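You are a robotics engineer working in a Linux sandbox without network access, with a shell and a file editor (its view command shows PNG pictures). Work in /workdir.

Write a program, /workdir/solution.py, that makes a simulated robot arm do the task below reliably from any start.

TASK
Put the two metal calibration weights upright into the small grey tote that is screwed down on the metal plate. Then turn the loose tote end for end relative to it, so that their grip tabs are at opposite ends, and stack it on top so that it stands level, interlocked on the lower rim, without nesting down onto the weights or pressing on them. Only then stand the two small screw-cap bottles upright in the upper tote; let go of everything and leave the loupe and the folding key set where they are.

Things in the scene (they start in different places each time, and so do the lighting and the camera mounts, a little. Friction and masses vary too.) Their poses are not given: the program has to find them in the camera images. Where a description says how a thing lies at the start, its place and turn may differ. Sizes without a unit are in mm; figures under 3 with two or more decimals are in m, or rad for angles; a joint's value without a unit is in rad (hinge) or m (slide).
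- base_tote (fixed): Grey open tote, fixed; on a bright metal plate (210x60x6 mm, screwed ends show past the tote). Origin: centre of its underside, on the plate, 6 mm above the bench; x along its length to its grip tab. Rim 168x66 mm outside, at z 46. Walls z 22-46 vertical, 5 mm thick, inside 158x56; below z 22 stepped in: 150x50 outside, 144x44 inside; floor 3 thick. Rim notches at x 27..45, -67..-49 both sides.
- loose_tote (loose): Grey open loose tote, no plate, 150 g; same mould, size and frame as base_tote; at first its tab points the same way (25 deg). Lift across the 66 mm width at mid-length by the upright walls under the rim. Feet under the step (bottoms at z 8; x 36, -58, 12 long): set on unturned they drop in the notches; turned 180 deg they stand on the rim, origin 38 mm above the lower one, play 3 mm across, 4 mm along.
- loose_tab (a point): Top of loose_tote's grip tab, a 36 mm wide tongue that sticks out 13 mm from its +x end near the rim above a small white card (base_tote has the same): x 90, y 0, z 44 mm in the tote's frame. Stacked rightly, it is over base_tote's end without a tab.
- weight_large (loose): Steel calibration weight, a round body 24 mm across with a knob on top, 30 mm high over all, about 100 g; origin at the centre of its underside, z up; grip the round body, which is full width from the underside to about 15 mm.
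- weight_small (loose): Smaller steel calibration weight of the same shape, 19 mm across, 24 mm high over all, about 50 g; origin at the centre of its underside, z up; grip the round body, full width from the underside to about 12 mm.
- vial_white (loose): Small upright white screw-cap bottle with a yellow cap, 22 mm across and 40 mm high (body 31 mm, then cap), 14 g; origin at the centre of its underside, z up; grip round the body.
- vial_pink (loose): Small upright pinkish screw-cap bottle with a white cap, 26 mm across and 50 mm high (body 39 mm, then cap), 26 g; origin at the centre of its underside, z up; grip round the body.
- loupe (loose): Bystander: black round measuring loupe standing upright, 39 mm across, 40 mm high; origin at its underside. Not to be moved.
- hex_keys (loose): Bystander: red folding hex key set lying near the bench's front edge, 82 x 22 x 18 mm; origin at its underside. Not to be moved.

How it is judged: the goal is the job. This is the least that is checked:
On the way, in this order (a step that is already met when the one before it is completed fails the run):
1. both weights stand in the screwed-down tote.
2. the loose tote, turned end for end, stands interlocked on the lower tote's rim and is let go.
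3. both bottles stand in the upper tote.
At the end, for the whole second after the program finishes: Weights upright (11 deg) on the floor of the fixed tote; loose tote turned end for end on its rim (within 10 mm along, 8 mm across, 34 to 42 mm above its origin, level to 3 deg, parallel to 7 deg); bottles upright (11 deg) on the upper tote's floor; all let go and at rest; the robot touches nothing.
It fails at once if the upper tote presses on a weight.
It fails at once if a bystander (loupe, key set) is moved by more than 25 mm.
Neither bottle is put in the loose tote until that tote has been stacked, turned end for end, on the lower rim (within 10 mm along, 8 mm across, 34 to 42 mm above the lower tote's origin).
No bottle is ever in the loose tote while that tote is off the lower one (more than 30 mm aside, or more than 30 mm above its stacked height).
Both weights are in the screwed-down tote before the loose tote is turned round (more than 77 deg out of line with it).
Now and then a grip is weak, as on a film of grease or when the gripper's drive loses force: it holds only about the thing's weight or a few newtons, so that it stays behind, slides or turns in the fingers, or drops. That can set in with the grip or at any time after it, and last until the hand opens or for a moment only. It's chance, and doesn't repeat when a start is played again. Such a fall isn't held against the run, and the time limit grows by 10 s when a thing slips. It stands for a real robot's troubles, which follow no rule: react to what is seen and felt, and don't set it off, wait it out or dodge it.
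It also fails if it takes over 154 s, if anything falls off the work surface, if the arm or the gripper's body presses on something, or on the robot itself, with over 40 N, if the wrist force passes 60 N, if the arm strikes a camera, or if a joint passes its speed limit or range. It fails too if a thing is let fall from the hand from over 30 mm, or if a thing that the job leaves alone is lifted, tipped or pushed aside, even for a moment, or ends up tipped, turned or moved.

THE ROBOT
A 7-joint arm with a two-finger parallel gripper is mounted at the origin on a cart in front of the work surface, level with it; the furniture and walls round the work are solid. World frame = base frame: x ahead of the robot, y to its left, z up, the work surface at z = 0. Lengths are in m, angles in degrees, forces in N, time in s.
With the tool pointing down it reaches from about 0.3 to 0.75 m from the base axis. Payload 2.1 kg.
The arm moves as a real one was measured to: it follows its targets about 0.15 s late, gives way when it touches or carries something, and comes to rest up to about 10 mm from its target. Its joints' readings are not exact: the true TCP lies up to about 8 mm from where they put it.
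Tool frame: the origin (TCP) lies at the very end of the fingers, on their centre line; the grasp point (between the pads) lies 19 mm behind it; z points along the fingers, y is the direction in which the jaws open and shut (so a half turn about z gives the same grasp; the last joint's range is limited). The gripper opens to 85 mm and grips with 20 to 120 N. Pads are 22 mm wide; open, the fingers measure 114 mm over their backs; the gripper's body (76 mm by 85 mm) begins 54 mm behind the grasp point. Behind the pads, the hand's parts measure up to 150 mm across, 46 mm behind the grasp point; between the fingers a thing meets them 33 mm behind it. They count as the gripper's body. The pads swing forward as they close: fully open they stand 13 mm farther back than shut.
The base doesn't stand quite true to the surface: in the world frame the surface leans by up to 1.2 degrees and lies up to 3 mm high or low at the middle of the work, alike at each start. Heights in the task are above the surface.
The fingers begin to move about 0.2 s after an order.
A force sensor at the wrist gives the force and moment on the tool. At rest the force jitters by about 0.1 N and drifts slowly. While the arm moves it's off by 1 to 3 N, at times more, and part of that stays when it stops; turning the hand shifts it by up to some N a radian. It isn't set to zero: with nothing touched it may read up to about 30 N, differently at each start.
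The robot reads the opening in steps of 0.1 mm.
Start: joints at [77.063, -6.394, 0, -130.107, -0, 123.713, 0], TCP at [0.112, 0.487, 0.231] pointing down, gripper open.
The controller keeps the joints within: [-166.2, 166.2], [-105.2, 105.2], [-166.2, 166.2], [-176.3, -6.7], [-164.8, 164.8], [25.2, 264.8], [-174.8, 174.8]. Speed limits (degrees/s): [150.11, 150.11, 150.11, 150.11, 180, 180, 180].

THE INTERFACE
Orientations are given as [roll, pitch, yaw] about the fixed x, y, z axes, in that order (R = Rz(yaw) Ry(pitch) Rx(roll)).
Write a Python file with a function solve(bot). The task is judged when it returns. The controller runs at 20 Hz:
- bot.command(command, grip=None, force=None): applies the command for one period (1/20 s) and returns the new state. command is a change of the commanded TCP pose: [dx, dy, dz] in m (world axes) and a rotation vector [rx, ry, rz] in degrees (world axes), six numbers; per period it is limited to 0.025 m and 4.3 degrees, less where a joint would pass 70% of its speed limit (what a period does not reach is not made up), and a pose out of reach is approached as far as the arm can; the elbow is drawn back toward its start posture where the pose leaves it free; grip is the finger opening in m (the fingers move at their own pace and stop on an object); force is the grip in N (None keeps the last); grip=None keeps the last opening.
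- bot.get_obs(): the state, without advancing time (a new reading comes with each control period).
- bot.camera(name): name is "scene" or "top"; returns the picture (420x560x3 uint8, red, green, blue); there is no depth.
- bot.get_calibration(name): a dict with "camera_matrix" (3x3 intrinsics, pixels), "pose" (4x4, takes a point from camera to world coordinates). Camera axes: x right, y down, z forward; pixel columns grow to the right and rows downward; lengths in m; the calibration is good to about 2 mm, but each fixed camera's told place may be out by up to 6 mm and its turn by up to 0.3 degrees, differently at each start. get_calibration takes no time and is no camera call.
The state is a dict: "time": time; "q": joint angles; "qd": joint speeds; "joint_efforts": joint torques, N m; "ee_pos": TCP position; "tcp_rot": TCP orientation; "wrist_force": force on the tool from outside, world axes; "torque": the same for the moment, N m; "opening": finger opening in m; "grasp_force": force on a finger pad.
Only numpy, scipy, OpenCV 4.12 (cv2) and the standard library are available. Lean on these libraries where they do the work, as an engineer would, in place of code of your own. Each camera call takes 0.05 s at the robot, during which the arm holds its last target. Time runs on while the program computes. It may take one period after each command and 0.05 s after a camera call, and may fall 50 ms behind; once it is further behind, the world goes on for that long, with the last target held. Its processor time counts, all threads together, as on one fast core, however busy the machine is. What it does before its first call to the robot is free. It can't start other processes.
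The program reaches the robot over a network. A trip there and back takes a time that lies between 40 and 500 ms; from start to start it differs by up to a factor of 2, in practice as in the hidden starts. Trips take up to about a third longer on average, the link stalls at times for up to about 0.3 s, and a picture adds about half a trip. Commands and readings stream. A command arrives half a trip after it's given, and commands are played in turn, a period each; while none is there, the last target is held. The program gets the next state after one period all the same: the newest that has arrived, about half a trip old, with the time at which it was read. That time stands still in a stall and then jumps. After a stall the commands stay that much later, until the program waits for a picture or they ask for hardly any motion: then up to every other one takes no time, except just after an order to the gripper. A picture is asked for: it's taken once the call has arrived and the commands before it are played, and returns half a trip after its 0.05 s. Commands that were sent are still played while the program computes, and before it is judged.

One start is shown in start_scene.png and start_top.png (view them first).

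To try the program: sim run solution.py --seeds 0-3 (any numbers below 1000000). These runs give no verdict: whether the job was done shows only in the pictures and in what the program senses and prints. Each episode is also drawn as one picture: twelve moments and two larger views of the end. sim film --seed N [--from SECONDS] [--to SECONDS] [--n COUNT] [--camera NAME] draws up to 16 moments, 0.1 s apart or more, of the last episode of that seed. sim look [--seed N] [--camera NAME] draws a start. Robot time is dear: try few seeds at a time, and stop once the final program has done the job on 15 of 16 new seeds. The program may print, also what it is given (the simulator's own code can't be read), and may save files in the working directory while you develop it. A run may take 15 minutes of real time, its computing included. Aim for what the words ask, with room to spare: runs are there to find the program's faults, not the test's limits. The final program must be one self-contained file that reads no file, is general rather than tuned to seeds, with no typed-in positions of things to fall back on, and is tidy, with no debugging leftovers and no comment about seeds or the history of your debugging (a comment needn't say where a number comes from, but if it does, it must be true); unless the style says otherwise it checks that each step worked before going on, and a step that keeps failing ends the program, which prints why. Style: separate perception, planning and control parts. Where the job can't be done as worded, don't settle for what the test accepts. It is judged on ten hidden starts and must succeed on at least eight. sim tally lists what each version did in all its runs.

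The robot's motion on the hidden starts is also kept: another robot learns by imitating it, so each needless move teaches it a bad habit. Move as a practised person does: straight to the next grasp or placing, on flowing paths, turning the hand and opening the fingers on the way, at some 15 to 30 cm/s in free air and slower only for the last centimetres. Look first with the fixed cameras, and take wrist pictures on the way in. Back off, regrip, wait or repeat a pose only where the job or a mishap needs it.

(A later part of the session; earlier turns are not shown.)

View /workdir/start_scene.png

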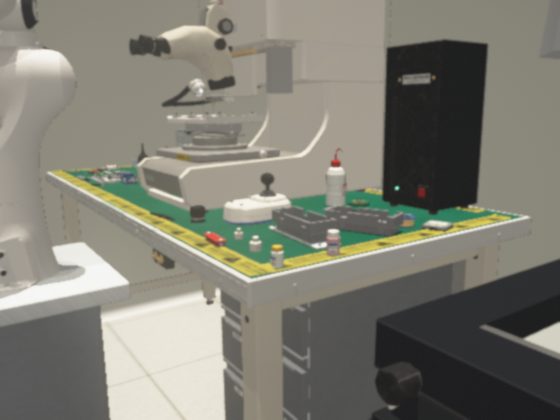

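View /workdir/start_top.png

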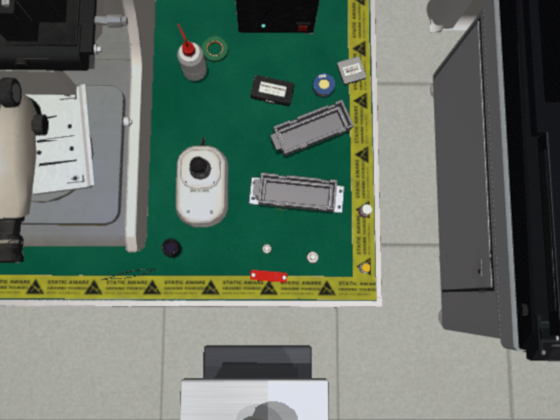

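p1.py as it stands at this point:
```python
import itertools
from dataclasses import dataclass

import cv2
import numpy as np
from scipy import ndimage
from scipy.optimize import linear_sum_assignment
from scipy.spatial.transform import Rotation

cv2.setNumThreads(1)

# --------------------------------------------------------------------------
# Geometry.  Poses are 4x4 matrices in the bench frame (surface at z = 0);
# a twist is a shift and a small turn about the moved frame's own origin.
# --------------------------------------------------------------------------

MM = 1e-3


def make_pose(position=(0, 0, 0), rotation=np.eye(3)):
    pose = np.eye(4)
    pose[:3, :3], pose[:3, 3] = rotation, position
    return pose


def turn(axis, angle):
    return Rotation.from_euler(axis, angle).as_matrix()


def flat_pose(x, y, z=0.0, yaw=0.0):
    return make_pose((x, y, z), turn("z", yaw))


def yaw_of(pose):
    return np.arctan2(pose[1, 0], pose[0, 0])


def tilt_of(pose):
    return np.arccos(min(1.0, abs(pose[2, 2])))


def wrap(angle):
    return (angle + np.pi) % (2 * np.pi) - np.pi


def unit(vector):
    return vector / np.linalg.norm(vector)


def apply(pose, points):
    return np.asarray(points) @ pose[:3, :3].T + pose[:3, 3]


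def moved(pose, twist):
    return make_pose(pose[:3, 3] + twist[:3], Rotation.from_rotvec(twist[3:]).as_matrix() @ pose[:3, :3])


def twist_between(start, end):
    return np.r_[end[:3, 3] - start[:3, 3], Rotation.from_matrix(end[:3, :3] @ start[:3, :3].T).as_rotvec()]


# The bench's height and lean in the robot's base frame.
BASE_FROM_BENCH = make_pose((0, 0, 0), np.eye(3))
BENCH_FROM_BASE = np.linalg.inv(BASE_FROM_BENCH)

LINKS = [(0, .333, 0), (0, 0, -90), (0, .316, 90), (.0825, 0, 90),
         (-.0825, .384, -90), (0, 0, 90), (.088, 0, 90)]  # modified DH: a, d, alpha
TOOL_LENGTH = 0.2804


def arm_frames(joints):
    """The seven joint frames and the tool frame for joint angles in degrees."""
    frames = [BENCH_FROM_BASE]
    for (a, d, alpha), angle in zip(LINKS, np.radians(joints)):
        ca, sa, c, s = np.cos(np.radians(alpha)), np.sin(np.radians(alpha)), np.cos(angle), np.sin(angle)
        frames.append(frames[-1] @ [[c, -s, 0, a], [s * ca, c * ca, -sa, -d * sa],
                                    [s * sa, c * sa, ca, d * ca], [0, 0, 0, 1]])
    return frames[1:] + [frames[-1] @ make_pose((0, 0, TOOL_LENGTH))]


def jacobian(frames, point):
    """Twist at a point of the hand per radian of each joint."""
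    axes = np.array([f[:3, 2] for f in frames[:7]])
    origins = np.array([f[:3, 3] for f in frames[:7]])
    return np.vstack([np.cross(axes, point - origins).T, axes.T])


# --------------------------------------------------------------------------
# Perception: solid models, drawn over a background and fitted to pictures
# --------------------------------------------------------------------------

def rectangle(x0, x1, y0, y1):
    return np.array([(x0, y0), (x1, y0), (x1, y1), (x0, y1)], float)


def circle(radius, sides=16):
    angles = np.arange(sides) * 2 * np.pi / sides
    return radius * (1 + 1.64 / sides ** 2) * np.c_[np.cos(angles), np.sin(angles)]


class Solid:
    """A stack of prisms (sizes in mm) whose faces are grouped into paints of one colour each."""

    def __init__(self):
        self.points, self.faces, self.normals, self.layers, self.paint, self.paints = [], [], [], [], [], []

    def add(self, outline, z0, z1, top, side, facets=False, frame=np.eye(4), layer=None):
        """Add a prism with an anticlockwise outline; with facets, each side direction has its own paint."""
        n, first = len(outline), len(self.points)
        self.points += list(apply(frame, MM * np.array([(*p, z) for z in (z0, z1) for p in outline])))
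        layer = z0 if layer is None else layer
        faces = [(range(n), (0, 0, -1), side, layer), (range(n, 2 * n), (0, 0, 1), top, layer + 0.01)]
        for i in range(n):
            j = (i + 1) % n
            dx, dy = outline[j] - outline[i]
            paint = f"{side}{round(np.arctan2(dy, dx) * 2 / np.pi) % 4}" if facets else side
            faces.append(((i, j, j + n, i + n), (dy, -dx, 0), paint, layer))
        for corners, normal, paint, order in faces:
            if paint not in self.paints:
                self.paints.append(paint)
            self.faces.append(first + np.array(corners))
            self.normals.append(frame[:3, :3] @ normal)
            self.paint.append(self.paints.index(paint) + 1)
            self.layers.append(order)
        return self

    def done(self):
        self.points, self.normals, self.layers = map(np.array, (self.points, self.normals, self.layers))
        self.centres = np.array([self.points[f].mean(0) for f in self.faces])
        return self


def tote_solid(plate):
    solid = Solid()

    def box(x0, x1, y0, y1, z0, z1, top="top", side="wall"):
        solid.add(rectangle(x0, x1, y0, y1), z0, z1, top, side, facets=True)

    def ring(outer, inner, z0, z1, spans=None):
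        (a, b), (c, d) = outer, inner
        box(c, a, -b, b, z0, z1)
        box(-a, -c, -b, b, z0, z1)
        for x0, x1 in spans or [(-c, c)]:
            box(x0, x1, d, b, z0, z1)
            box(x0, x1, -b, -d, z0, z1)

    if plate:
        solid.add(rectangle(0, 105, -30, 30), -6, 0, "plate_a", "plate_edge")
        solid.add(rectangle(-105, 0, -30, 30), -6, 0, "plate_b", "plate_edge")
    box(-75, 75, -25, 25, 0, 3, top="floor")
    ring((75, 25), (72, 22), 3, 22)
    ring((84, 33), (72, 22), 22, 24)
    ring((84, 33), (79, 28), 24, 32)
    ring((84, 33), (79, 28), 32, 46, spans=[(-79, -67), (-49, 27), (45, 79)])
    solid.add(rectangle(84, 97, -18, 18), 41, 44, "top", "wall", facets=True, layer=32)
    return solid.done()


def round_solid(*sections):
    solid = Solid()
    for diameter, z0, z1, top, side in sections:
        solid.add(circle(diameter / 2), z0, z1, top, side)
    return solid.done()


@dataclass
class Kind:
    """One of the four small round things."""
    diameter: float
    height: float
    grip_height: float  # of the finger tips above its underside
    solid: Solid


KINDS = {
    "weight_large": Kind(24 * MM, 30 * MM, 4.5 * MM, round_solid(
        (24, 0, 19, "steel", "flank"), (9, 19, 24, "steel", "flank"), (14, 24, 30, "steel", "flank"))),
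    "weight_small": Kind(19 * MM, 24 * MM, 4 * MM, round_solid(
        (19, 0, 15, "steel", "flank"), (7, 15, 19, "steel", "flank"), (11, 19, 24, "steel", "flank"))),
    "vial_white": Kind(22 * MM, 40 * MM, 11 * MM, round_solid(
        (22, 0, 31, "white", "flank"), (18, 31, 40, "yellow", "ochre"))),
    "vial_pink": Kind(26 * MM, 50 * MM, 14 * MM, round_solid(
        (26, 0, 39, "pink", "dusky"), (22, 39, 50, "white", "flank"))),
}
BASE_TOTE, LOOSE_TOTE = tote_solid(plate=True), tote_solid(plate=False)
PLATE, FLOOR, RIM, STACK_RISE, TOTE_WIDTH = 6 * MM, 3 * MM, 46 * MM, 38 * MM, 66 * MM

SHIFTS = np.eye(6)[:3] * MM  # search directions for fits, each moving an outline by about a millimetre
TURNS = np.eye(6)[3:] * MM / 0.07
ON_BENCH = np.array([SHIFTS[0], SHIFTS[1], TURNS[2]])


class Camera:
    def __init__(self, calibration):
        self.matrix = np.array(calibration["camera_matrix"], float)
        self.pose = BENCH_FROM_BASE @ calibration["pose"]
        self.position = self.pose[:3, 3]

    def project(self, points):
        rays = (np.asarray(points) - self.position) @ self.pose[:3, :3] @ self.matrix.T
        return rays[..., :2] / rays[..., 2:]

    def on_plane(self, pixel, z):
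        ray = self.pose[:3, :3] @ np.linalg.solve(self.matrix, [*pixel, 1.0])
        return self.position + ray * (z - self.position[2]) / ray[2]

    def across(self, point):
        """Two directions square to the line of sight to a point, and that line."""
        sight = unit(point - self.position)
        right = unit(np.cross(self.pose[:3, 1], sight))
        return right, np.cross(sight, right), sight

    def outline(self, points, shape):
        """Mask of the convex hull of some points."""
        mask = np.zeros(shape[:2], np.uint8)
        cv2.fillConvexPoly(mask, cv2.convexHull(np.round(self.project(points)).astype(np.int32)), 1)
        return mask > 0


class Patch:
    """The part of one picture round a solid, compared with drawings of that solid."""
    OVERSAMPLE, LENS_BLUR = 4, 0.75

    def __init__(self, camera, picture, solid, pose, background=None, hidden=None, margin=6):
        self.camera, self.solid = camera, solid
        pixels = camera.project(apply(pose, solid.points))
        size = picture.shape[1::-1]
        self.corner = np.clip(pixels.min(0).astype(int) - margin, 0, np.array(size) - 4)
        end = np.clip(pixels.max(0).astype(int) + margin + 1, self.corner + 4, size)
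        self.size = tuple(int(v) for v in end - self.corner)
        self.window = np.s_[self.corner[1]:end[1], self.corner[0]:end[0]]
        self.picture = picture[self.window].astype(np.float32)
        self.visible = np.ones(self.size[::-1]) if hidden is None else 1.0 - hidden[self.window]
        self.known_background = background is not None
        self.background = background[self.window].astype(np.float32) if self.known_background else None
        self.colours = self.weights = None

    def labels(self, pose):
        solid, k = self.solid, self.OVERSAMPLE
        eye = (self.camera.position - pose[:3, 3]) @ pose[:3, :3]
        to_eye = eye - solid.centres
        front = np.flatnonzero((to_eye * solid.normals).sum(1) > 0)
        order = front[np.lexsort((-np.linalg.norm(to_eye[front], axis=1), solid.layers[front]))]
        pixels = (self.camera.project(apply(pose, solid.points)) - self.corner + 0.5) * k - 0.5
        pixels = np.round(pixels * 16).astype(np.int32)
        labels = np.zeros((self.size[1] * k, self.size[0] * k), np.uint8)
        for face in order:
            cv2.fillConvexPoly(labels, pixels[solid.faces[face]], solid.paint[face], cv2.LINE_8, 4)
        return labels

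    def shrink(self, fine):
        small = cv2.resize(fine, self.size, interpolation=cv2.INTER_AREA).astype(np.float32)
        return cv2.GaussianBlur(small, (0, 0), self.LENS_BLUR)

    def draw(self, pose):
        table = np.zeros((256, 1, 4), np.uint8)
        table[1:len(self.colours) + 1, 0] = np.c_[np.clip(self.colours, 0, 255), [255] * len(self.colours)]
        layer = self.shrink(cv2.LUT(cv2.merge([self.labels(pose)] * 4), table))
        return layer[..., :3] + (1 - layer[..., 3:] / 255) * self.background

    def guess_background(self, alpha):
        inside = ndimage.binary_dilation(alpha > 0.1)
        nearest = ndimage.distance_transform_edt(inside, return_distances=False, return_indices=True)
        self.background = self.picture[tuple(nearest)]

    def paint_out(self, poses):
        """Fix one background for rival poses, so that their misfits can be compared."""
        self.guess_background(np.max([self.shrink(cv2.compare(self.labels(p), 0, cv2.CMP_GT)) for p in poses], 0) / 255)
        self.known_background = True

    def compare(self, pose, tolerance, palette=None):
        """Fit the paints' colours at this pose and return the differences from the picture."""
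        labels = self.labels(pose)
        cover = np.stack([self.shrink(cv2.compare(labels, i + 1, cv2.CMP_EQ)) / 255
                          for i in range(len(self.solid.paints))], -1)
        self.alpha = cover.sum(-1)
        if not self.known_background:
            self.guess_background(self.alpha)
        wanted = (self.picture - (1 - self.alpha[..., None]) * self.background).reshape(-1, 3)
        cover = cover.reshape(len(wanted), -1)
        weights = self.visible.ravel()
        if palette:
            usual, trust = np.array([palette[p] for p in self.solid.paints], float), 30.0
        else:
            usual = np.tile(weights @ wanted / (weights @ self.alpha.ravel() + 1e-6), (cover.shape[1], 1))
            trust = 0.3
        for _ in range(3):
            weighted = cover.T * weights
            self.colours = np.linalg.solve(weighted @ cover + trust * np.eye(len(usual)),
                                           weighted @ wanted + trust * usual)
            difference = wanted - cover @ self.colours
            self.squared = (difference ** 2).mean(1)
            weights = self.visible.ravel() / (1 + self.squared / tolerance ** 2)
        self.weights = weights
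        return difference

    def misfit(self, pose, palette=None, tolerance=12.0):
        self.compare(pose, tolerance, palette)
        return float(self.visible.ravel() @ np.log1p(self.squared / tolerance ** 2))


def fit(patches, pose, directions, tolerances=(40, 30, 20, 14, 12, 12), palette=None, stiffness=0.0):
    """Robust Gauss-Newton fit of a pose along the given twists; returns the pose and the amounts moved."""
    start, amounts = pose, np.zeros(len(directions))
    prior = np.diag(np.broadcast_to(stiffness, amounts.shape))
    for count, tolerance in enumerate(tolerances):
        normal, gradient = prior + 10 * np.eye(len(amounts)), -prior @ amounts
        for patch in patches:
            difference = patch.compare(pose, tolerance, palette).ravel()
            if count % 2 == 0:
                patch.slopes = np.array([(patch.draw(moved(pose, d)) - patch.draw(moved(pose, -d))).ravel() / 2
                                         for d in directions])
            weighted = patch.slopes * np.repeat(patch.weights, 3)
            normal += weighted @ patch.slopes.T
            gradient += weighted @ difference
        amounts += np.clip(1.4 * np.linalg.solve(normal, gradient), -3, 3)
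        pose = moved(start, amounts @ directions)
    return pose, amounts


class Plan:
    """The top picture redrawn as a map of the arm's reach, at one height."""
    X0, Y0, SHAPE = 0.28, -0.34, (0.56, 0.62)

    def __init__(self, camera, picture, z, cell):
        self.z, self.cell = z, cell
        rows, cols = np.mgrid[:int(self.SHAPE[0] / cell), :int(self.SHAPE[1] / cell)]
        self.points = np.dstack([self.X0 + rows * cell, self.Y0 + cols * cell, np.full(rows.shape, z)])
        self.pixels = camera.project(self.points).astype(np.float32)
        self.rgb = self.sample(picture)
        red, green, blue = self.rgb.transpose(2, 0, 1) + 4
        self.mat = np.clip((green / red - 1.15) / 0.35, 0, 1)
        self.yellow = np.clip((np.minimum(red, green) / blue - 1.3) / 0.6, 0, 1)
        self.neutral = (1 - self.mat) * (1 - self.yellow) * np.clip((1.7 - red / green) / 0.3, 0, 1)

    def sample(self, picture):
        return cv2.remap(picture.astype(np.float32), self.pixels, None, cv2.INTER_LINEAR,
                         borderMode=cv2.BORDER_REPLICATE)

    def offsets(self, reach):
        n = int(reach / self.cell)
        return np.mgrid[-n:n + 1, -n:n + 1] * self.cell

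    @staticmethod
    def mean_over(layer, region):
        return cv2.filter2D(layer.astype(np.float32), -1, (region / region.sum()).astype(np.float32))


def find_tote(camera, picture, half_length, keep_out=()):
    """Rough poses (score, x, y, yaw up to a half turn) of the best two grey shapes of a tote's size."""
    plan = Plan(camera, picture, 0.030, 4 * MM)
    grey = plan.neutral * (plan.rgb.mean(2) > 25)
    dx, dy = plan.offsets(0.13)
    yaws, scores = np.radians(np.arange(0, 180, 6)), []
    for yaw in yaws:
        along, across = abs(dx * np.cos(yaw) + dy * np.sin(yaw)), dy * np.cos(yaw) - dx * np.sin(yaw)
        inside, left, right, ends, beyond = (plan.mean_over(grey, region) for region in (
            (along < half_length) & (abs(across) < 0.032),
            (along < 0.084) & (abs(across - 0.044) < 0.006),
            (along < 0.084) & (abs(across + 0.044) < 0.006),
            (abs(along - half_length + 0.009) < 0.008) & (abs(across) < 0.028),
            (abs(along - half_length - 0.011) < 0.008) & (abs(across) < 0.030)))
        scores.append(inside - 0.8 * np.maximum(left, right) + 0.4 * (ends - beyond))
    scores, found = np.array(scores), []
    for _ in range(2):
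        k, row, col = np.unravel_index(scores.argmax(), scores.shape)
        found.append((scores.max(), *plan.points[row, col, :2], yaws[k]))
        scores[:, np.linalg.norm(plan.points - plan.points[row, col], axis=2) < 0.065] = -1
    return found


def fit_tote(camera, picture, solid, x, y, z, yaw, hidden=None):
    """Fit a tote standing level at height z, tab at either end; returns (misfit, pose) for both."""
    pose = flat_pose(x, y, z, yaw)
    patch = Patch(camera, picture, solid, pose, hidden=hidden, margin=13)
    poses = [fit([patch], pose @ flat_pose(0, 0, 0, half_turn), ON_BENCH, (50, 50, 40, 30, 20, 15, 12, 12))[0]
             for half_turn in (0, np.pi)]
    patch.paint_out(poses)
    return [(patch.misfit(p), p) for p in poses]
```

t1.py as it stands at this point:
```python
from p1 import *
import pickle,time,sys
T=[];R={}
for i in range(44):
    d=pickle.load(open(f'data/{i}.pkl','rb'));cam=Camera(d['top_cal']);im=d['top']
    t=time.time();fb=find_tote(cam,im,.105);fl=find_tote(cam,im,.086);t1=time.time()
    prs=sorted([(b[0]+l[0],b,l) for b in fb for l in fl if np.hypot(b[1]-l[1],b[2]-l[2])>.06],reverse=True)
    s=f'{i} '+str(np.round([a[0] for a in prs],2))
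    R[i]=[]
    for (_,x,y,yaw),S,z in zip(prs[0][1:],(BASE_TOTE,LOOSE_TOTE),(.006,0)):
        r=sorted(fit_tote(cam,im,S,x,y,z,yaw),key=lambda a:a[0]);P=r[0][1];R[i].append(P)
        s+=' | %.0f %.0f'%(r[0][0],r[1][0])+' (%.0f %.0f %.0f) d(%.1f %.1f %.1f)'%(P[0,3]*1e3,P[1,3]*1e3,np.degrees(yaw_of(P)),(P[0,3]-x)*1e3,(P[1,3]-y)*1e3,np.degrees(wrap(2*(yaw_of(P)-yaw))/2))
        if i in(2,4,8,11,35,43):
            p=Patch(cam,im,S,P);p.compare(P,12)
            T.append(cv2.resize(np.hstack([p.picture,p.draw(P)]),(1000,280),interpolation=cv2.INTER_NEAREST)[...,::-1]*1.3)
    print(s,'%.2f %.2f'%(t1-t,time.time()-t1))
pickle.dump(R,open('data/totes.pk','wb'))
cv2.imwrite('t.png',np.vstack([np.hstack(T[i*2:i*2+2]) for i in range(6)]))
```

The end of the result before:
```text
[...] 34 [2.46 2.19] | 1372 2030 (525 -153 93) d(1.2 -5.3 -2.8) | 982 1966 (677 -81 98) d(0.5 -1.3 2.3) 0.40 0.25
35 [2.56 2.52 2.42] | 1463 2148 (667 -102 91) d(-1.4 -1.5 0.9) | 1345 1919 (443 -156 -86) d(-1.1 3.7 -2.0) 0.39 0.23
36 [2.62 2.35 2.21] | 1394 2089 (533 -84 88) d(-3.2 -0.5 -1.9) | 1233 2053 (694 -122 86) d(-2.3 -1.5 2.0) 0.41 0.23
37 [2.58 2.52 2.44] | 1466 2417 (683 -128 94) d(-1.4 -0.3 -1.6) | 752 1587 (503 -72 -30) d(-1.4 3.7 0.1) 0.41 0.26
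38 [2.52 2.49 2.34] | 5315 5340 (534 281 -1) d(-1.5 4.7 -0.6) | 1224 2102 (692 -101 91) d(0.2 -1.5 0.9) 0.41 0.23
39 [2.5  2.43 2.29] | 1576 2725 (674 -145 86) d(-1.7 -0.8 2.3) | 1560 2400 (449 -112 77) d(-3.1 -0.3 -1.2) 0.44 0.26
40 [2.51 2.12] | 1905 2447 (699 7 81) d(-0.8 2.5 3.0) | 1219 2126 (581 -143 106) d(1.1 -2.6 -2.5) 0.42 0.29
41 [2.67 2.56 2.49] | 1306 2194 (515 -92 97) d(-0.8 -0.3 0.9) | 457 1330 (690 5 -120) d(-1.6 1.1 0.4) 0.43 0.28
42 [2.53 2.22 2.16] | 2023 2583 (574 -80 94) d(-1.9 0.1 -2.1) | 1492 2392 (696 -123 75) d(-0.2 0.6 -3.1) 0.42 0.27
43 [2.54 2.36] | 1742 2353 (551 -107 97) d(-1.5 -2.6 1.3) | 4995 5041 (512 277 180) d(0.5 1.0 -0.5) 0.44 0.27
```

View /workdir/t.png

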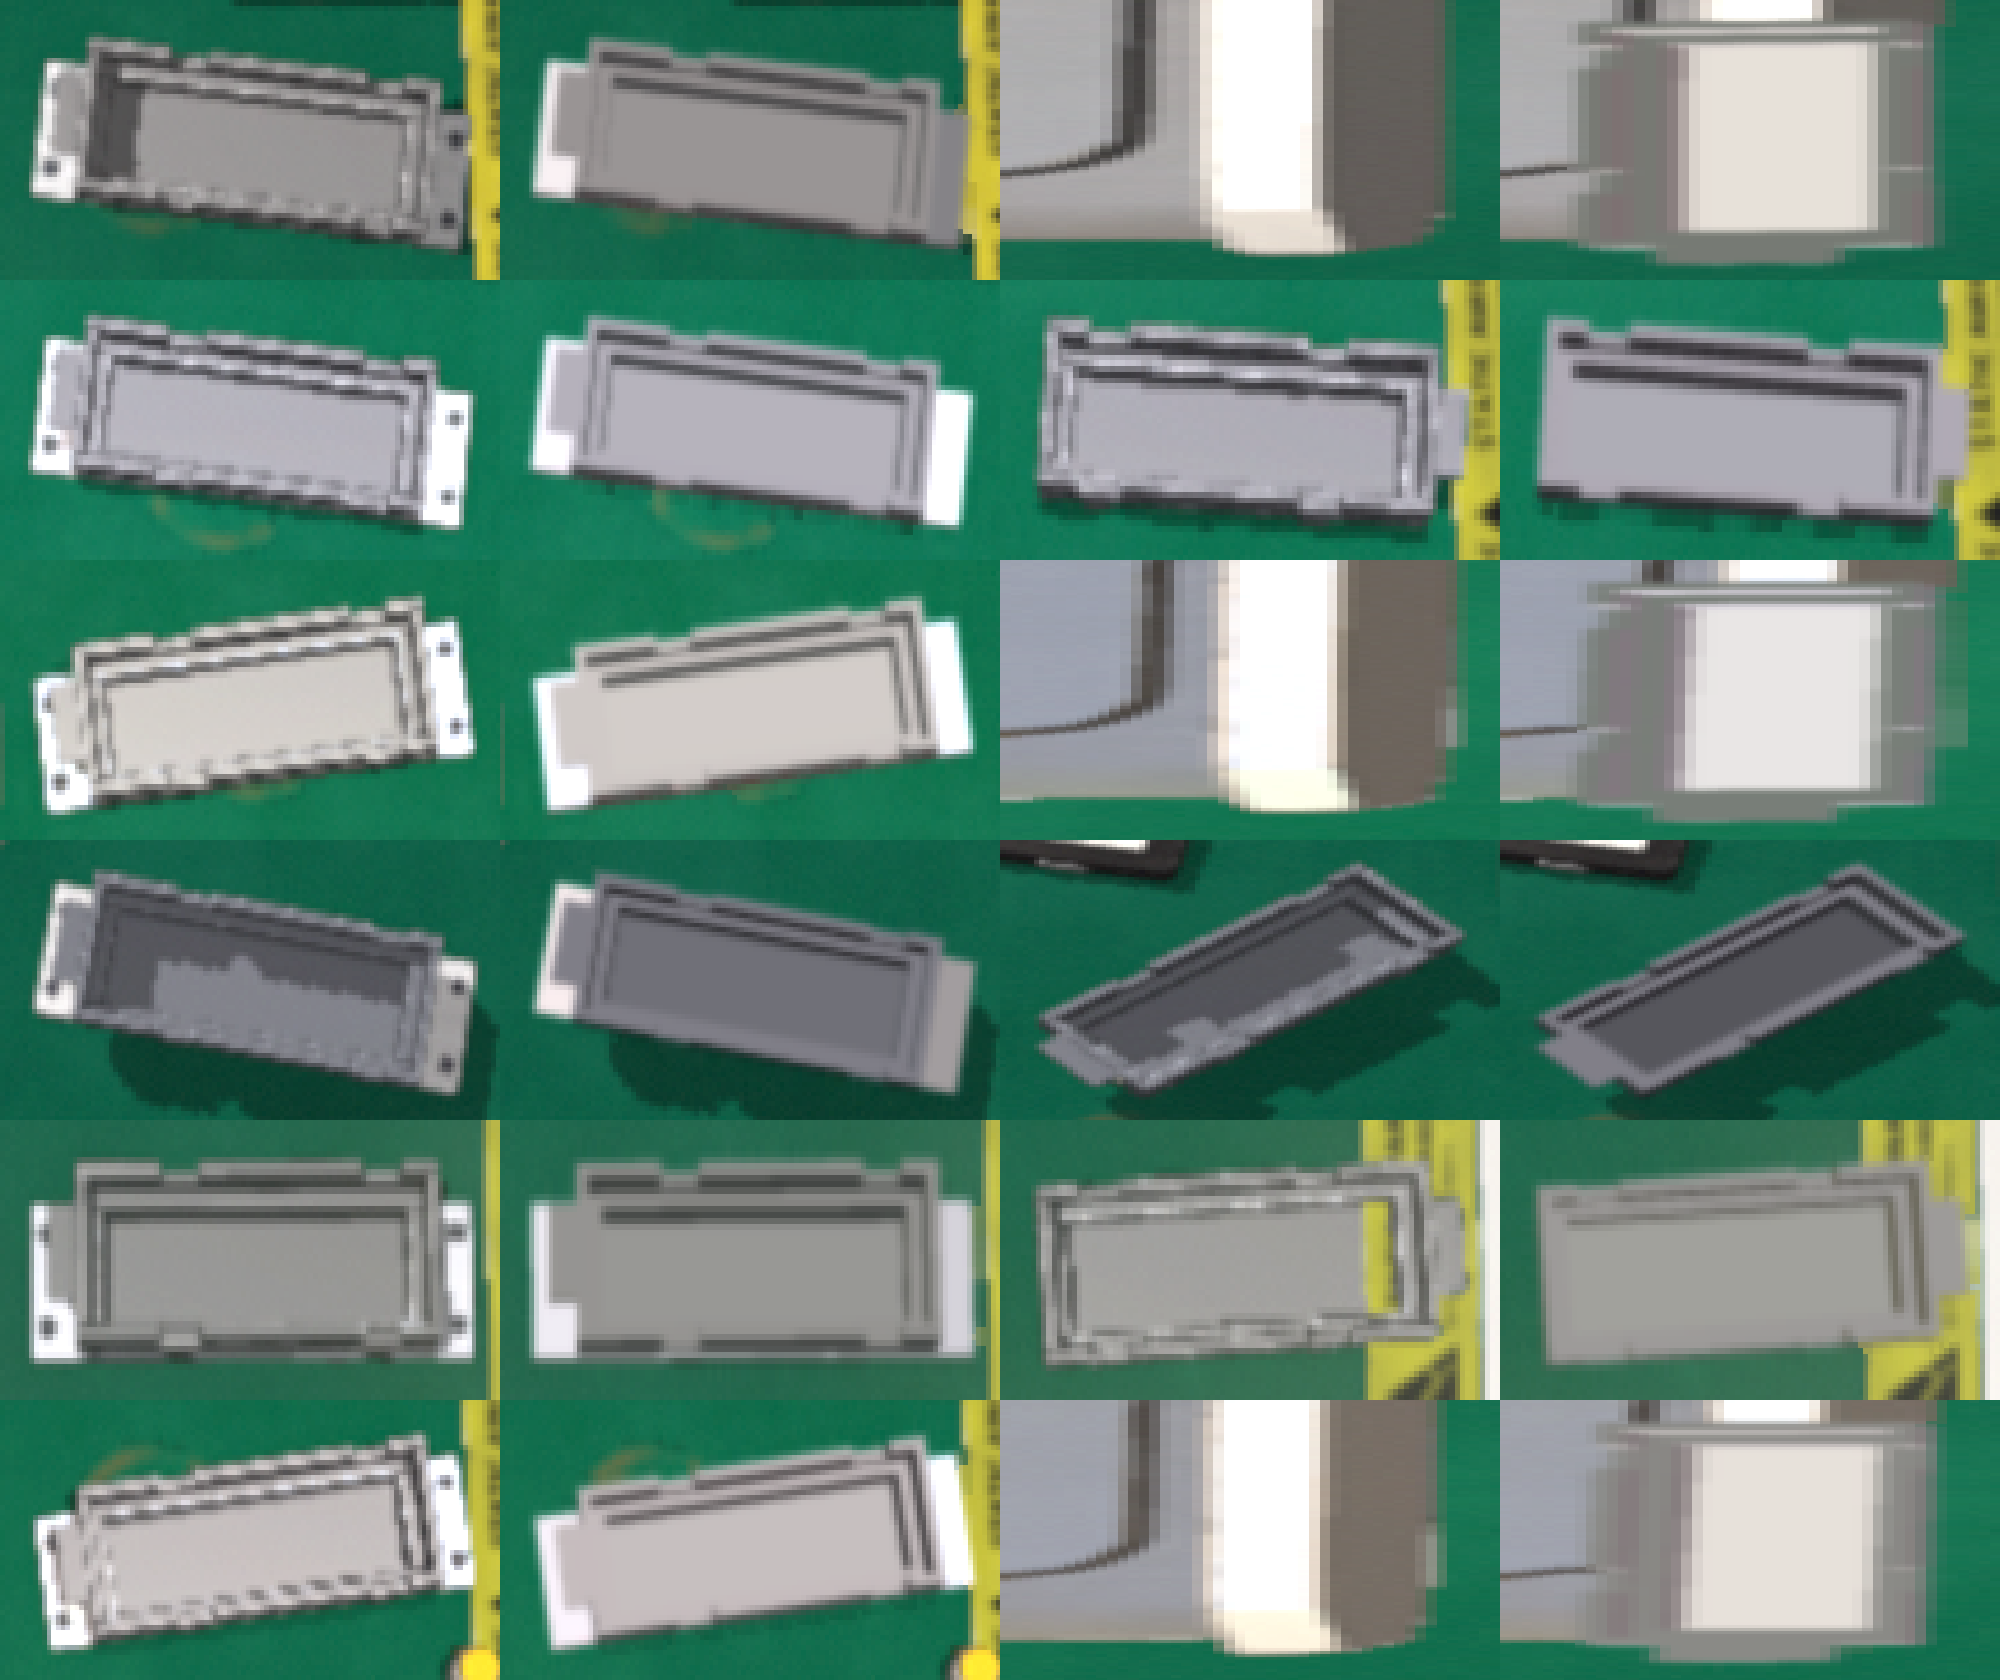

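```bash
cd /workdir; python3 - <<'E'
s=open('p1.py').read()
a=s.index('        inside, left, right, ends');b=s.index('    scores, found = np.array(scores), []\n    for _ in range(2)')
s=s[:a]+'''        inside, left, right, ends, beyond = (region / region.sum() for region in (
            (along < half_length) & (abs(across) < 0.032),
            (along < 0.084) & (abs(across - 0.044) < 0.006),
            (along < 0.084) & (abs(across + 0.044) < 0.006),
            (abs(along - half_length + 0.009) < 0.008) & (abs(across) < 0.028),
            (abs(along - half_length - 0.011) < 0.008) & (abs(across) < 0.030)))
        scores.append(np.minimum(*(plan.respond(grey, inside - 0.8 * side + 0.4 * (ends - beyond), outside=1)
                                   for side in (left, right))))
'''+s[b:]
s=s.replace('''    def mean_over(layer, region):
        return cv2.filter2D(layer.astype(np.float32), -1, (region / region.sum()).astype(np.float32))
''','''    def respond(layer, kernel, outside=0):
        return outside * kernel.sum() + cv2.filter2D(np.float32(layer - outside), -1, np.float32(kernel),
                                                     borderType=cv2.BORDER_CONSTANT)
''').replace('4, 0.75','4, 0.62').replace("0.28, -0.34, (0.56, 0.62)","0.28, -0.32, (0.54, 0.56)").replace(', keep_out=()','')
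s+='''

def find_spots(camera, picture, hidden):
    """Places (x, y) of small spots that are paler or more orange than their surroundings."""
    plan = Plan(camera, picture, 0.028, 2 * MM)
    radius = np.hypot(*plan.offsets(0.024))
    core, ring = radius < 0.008, (radius > 0.016) & (radius < 0.022)
    kernel = core / core.sum() - ring / ring.sum()
    red, green, blue = plan.rgb.transpose(2, 0, 1)
    allowed = (plan.sample(hidden) < 0.5) & (np.linalg.norm(plan.points, axis=2) < 0.78)
    allowed[:12] = allowed[-12:] = allowed[:, :12] = allowed[:, -12:] = False
    spots = []
    for layer, count in ((blue, 6), (np.clip(2 * red - green - blue, 0, None) * plan.yellow, 3)):
        response = plan.respond(layer, kernel) * allowed
        peaks = np.argwhere((response == ndimage.maximum_filter(response, 11)) & (response > 20))
        peaks = sorted(map(tuple, peaks), key=lambda p: -response[p])
        spots.append([(*plan.points[p][:2],response[p]) for p in peaks[:count]])
    return spots
'''
open('p1.py','w').write(s)
E
sed -i 's/^        if i in(2,4/        if i in(2,4/' t1.py; export OPENBLAS_NUM_THREADS=1; python3 t1.py 2>&1 | grep -v WARN | cut -c1-150
cat > t2.py <<'E'
from p1 import *
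import pickle,time,sys
np.set_printoptions(precision=2,suppress=True,linewidth=200)
R=pickle.load(open('data/totes.pk','rb'));T=[]
for i in range(44):
    d=pickle.load(open(f'data/{i}.pkl','rb'));cam=Camera(d['top_cal']);im=d['top']
    hid=cam.outline(apply(R[i][0],BASE_TOTE.points),im.shape)|cam.outline(apply(R[i][1],LOOSE_TOTE.points),im.shape)
    sp=find_spots(cam,im,hid)
    print(i,[int(s[2]) for s in sp[0]],[int(s[2]) for s in sp[1]])
    row=[]
    for s in (sp[0]+[None]*6)[:6]+(sp[1]+[None]*3)[:3]:
        if s is None: row.append(np.zeros((66,66,3),np.uint8));continue
        u,v=cam.project([s[0],s[1],.028]);row.append(cv2.resize(cv2.getRectSubPix(im,(22,22),(u,v)),None,fx=3,fy=3,interpolation=cv2.INTER_CUBIC)[...,::-1])
    T.append(np.hstack(row+[np.zeros((66,20,3),np.uint8)]))
T.append(T[0])
cv2.imwrite('t.png',np.hstack([np.vstack(T[i*15:i*15+15]) for i in range(3)]))
E
python3 t2.py
```

View /workdir/t.png

```text
0 [2.44 2.07] | 1510 2183 (678 -98 95) d(-2.4 1.9 -0.7) | 1375 2343 (464 -180 -157) d(0.1 3.8 -0.8) 0.16 0.27
1 [2.64 2.18] | 1323 2004 (519 -74 80) d(-1.4 -1.7 2.0) | 935 1418 (661 -166 141) d(-3.1 1.5 2.5) 0.17 0.29
2 [2.3  2.17] | 1660 2222 (560 -108 82) d(0.1 0.3 -2.3) | 2150 2632 (660 -176 88) d(0.0 0.2 -1.5) 0.19 0.30
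3 [2.64 2.22] | 1653 2256 (591 -139 92) d(-1.1 -2.6 2.1) | 984 2221 (684 -89 91) d(-0.1 -1.2 1.4) 0.17 0.22
4 [2.62 2.15] | 1582 2451 (567 -73 81) d(-1.4 -1.2 -2.8) | 1308 2406 (676 -118 -96) d(0.3 5.8 0.3) 0.17 0.24
5 [2.52 2.16] | 1672 2432 (677 -113 84) d(0.5 -1.2 0.4) | 1098 2150 (564 -96 97) d(-0.0 -0.5 1.0) 0.16 0.24
6 [2.62 2.18] | 1437 2094 (594 -136 88) d(-1.9 0.3 -2.2) | 771 1864 (719 19 -107) d(-0.9 2.5 0.7) 0.16 0.24
7 [2.55 2.17] | 1422 2325 (704 -35 85) d(0.4 1.0 0.6) | 549 1611 (552 -52 -128) d(-0.3 0.3 -2.5) 0.16 0.30
8 [2.45 2.2 ] | 1694 2522 (558 -63 96) d(-2.4 1.0 -0.0) | 1749 2769 (672 -162 82) d(-0.1 -2.2 -2.0) 0.16 0.24
9 [2.46 2.13] | 2524 3327 (705 -60 96) d(0.9 -0.1 -0.4) | 1396 2659 (504 -48 -50) d(-4.4 4.5 -2.0) 0.16 0.27
10 [2.55 2.13] | 1180 1782 (560 -137 83) d(0.1 -0.9 -1.3) | 623 1649 (681 -58 106) d(-2.6 -1.7 -2.3) 0.17 0.31
11 [2.68 2.23] | 2293 2909 (432 -56 80) d(0.3 -0.1 2.5) | 1147 2080 (677 -106 130) d(1.0 -2.1 -1.8) 0.16 0.31
12 [2.59 2.17] | 1352 2309 (684 -76 83) d(-0.0 -0.3 -0.8) | 553 1428 (473 -92 -55) d(-2.8 3.6 -1.1) 0.17 0.28
13 [2.44 1.96] | 1322 2185 (691 -97 85) d(-0.9 -1.2 1.1) | 1066 1854 (510 -166 -48) d(-5.6 1.6 0.4) 0.17 0.27
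14 [2.55 2.13] | 1462 2129 (695 -72 98) d(-1.2 -0.0 1.8) | 1307 2021 (496 -128 -30) d(-4.0 0.2 -0.4) 0.16 0.27
15 [2.56 2.2 ] | 1753 2366 (587 -101 89) d(-1.1 -0.8 -1.4) | 1184 2485 (693 -99 -94) d(0.6 5.1 2.2) 0.17 0.22
16 [2.52 2.14] | 1951 2748 (680 -115 87) d(0.2 0.7 -3.0) | 1127 2204 (559 -107 97) d(-1.3 -3.2 1.3) 0.16 0.23
17 [2.59 2.16] | 1497 2207 (555 -94 87) d(-0.6 -2.5 -2.7) | 996 1957 (678 -56 -95) d(-2.4 4.3 1.5) 0.17 0.24
18 [2.55 2.13] | 1172 1784 (707 5 81) d(-1.5 1.0 -2.5) | 628 1315 (626 -144 173) d(-2.3 0.2 -1.4) 0.17 0.24
19 [2.51 2.16] | 1203 2034 (684 -54 84) d(0.0 1.6 -0.3) | 814 1695 (565 -147 -75) d(-3.0 1.0 -2.9) 0.16 0.25
20 [2.4  2.02] | 1996 2462 (704 -76 91) d(0.4 0.3 0.8) | 1261 1892 (574 -163 78) d(-1.8 1.2 -0.4) 0.17 0.24
21 [2.25 2.14] | 1400 1987 (561 -141 82) d(-2.8 -1.0 -2.4) | 1682 2546 (678 -171 82) d(-1.9 -2.8 -2.4) 0.17 0.25
22 [2.54 2.18] | 1711 2667 (698 -66 93) d(-2.3 -1.6 -2.8) | 964 1775 (560 -169 -26) d(-3.5 3.0 -1.8) 0.17 0.27
23 [2.58 2.21] | 1912 2371 (544 -103 82) d(-3.8 -2.5 -2.1) | 1513 2278 (653 -93 86) d(-2.6 -1.2 2.5) 0.17 0.25
24 [2.3  2.08] | 2289 2921 (684 -49 90) d(0.3 -1.2 0.3) | 2137 3255 (588 -157 -78) d(-3.8 3.0 0.4) 0.17 0.24
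25 [2.56 2.17] | 1730 2414 (554 -137 88) d(-1.5 -1.4 -2.3) | 1163 2057 (660 -103 82) d(0.4 1.5 -2.0) 0.17 0.23
26 [2.61 2.16] | 1215 2094 (549 -107 94) d(-2.6 -2.6 -1.7) | 726 1595 (687 -115 76) d(-1.5 -3.0 -1.7) 0.17 0.26
27 [2.58 2.17] | 1632 2303 (691 -75 87) d(-1.4 0.8 2.7) | 961 1939 (472 -83 66) d(-3.6 -3.3 -0.0) 0.17 0.27
28 [2.63 2.19] | 2014 2801 (570 -73 81) d(-1.6 -1.0 -2.6) | 1531 2638 (683 -54 91) d(-1.3 -2.4 1.0) 0.16 0.23
29 [2.62 2.17] | 1114 1972 (529 -123 86) d(-2.6 -3.4 1.6) | 992 1848 (671 -130 88) d(-0.8 -1.9 -2.1) 0.17 0.23
30 [2.61 2.16] | 1541 2066 (540 -130 92) d(0.3 -2.1 2.1) | 1217 2017 (648 -58 90) d(0.0 -1.9 0.4) 0.17 0.22
31 [2.42 2.06] | 2651 3491 (677 -87 89) d(0.7 -3.1 -0.5) | 1727 2928 (493 -102 33) d(-2.6 -1.7 3.0) 0.17 0.26
32 [2.53 2.11] | 1386 2273 (700 -27 86) d(-0.1 1.3 2.4) | 1027 1972 (601 -122 -83) d(-3.2 2.4 1.1) 0.17 0.26
33 [2.61 2.15] | 1875 2566 (682 -85 85) d(-1.6 -1.0 1.0) | 1952 2629 (539 -54 177) d(2.5 -1.7 -3.5) 0.17 0.23
34 [2.46 2.19] | 1384 2035 (525 -153 93) d(1.2 -5.3 -2.8) | 1018 2004 (677 -81 98) d(0.6 -1.4 2.3) 0.16 0.26
35 [2.56 2.26] | 1441 2129 (667 -101 91) d(-1.4 -1.5 0.9) | 1259 1881 (443 -156 -86) d(-1.1 3.6 -2.0) 0.17 0.25
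36 [2.62 2.16] | 1450 2146 (533 -84 88) d(-3.1 -0.5 -1.9) | 1261 2083 (694 -121 86) d(-2.2 -1.5 2.0) 0.17 0.22
37 [2.58 2.18] | 1469 2399 (683 -128 94) d(-1.5 -0.3 -1.6) | 730 1519 (503 -72 -30) d(-1.4 3.7 0.1) 0.17 0.27
38 [2.49 2.2 ] | 1394 2077 (488 -151 93) d(0.0 -2.9 -3.2) | 1141 2038 (692 -101 91) d(0.2 -1.5 0.9) 0.16 0.23
39 [2.5  2.12] | 1516 2663 (674 -145 86) d(-1.8 -0.9 2.3) | 1422 2300 (449 -112 77) d(-3.1 -0.3 -1.2) 0.16 0.24
40 [2.51 2.12] | 1926 2466 (699 7 81) d(-0.8 2.6 3.0) | 1218 2099 (581 -143 106) d(1.2 -2.5 -2.5) 0.16 0.27
41 [2.67 2.2 ] | 1250 2155 (515 -92 97) d(-0.8 -0.3 0.9) | 433 1323 (690 5 -120) d(-1.6 1.2 0.4) 0.16 0.32
42 [2.53 2.09] | 2092 2668 (574 -80 94) d(-1.7 0.2 -2.0) | 1532 2430 (696 -123 75) d(-0.0 0.7 -3.1) 0.17 0.25
43 [2.4  2.18] | 1684 2332 (551 -107 97) d(-1.5 -2.6 1.3) | 1649 2744 (662 -168 -99) d(-2.5 -0.1 -2.6) 0.16 0.32
0 [141, 115, 103, 78, 65, 61] [199, 87, 86]
1 [154, 138, 120, 75, 73, 70] [192, 95, 95]
2 [150, 133, 120, 71, 70, 70] [92, 88, 85]
3 [161, 143, 129, 83, 82, 82] [199, 93, 93]
4 [161, 138, 133, 94, 83, 82] [184, 94, 75]
5 [164, 148, 124, 84, 82, 81] [174, 97, 77]
6 [126, 108, 105, 67, 66, 65] [151, 67, 63]
7 [156, 115, 110, 73, 72, 72] [187, 85, 82]
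8 [170, 134, 133, 80, 80, 79] [185, 76, 68]
9 [162, 131, 119, 78, 77, 76] [149, 81, 75]
10 [153, 128, 119, 77, 76, 75] [195, 91, 86]
11 [149, 125, 107, 96, 78, 73] [180, 94, 92]
12 [162, 138, 132, 84, 82, 81] [207, 79, 73]
13 [152, 121, 115, 76, 76, 75] [180, 72, 72]
14 [150, 136, 121, 76, 75, 75] [181, 89, 81]
15 [143, 126, 116, 74, 73, 73] [162, 65, 65]
16 [162, 130, 129, 81, 80, 78] [130, 73, 65]
17 [133, 103, 93, 66, 58, 58] [189, 64, 62]
18 [142, 116, 115, 70, 67, 66] [183, 79, 79]
19 [145, 138, 108, 80, 79, 78] [191, 83, 78]
20 [127, 120, 106, 59, 57, 55] [158, 65, 64]
21 [150, 127, 114, 75, 74, 74] [184, 78, 69]
22 [163, 146, 139, 85, 84, 84] [196, 83, 81]
23 [127, 109, 97, 58, 57, 52] [172, 82, 75]
24 [137, 118, 99, 85, 71, 71] [99, 74, 70]
25 [146, 125, 110, 79, 70, 70] [108, 86, 80]
26 [152, 138, 119, 81, 74, 74] [179, 80, 77]
27 [147, 118, 113, 67, 67, 65] [184, 81, 75]
28 [175, 137, 126, 81, 81, 80] [204, 99, 99]
29 [160, 122, 117, 68, 67, 66] [202, 89, 79]
30 [134, 119, 115, 74, 63, 61] [109, 71, 67]
31 [147, 138, 120, 86, 86, 83] [130, 106, 92]
32 [134, 120, 113, 74, 73, 73] [158, 81, 75]
33 [169, 137, 126, 80, 79, 79] [194, 91, 85]
34 [155, 118, 111, 69, 69, 69] [184, 65, 61]
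35 [138, 121, 112, 69, 68, 60] [175, 70, 68]
36 [155, 117, 113, 70, 68, 68] [136, 65, 65]
37 [135, 129, 122, 74, 72, 70] [183, 71, 70]
38 [144, 117, 106, 65, 65, 65] [173, 67, 66]
39 [172, 145, 124, 79, 77, 77] [209, 88, 75]
40 [150, 123, 109, 107, 77, 75] [187, 82, 78]
41 [152, 122, 93, 70, 66, 66] [120, 80, 76]
42 [145, 124, 107, 72, 70, 70] [168, 64, 62]
43 [168, 134, 123, 86, 85, 85] [162, 78, 77]
```

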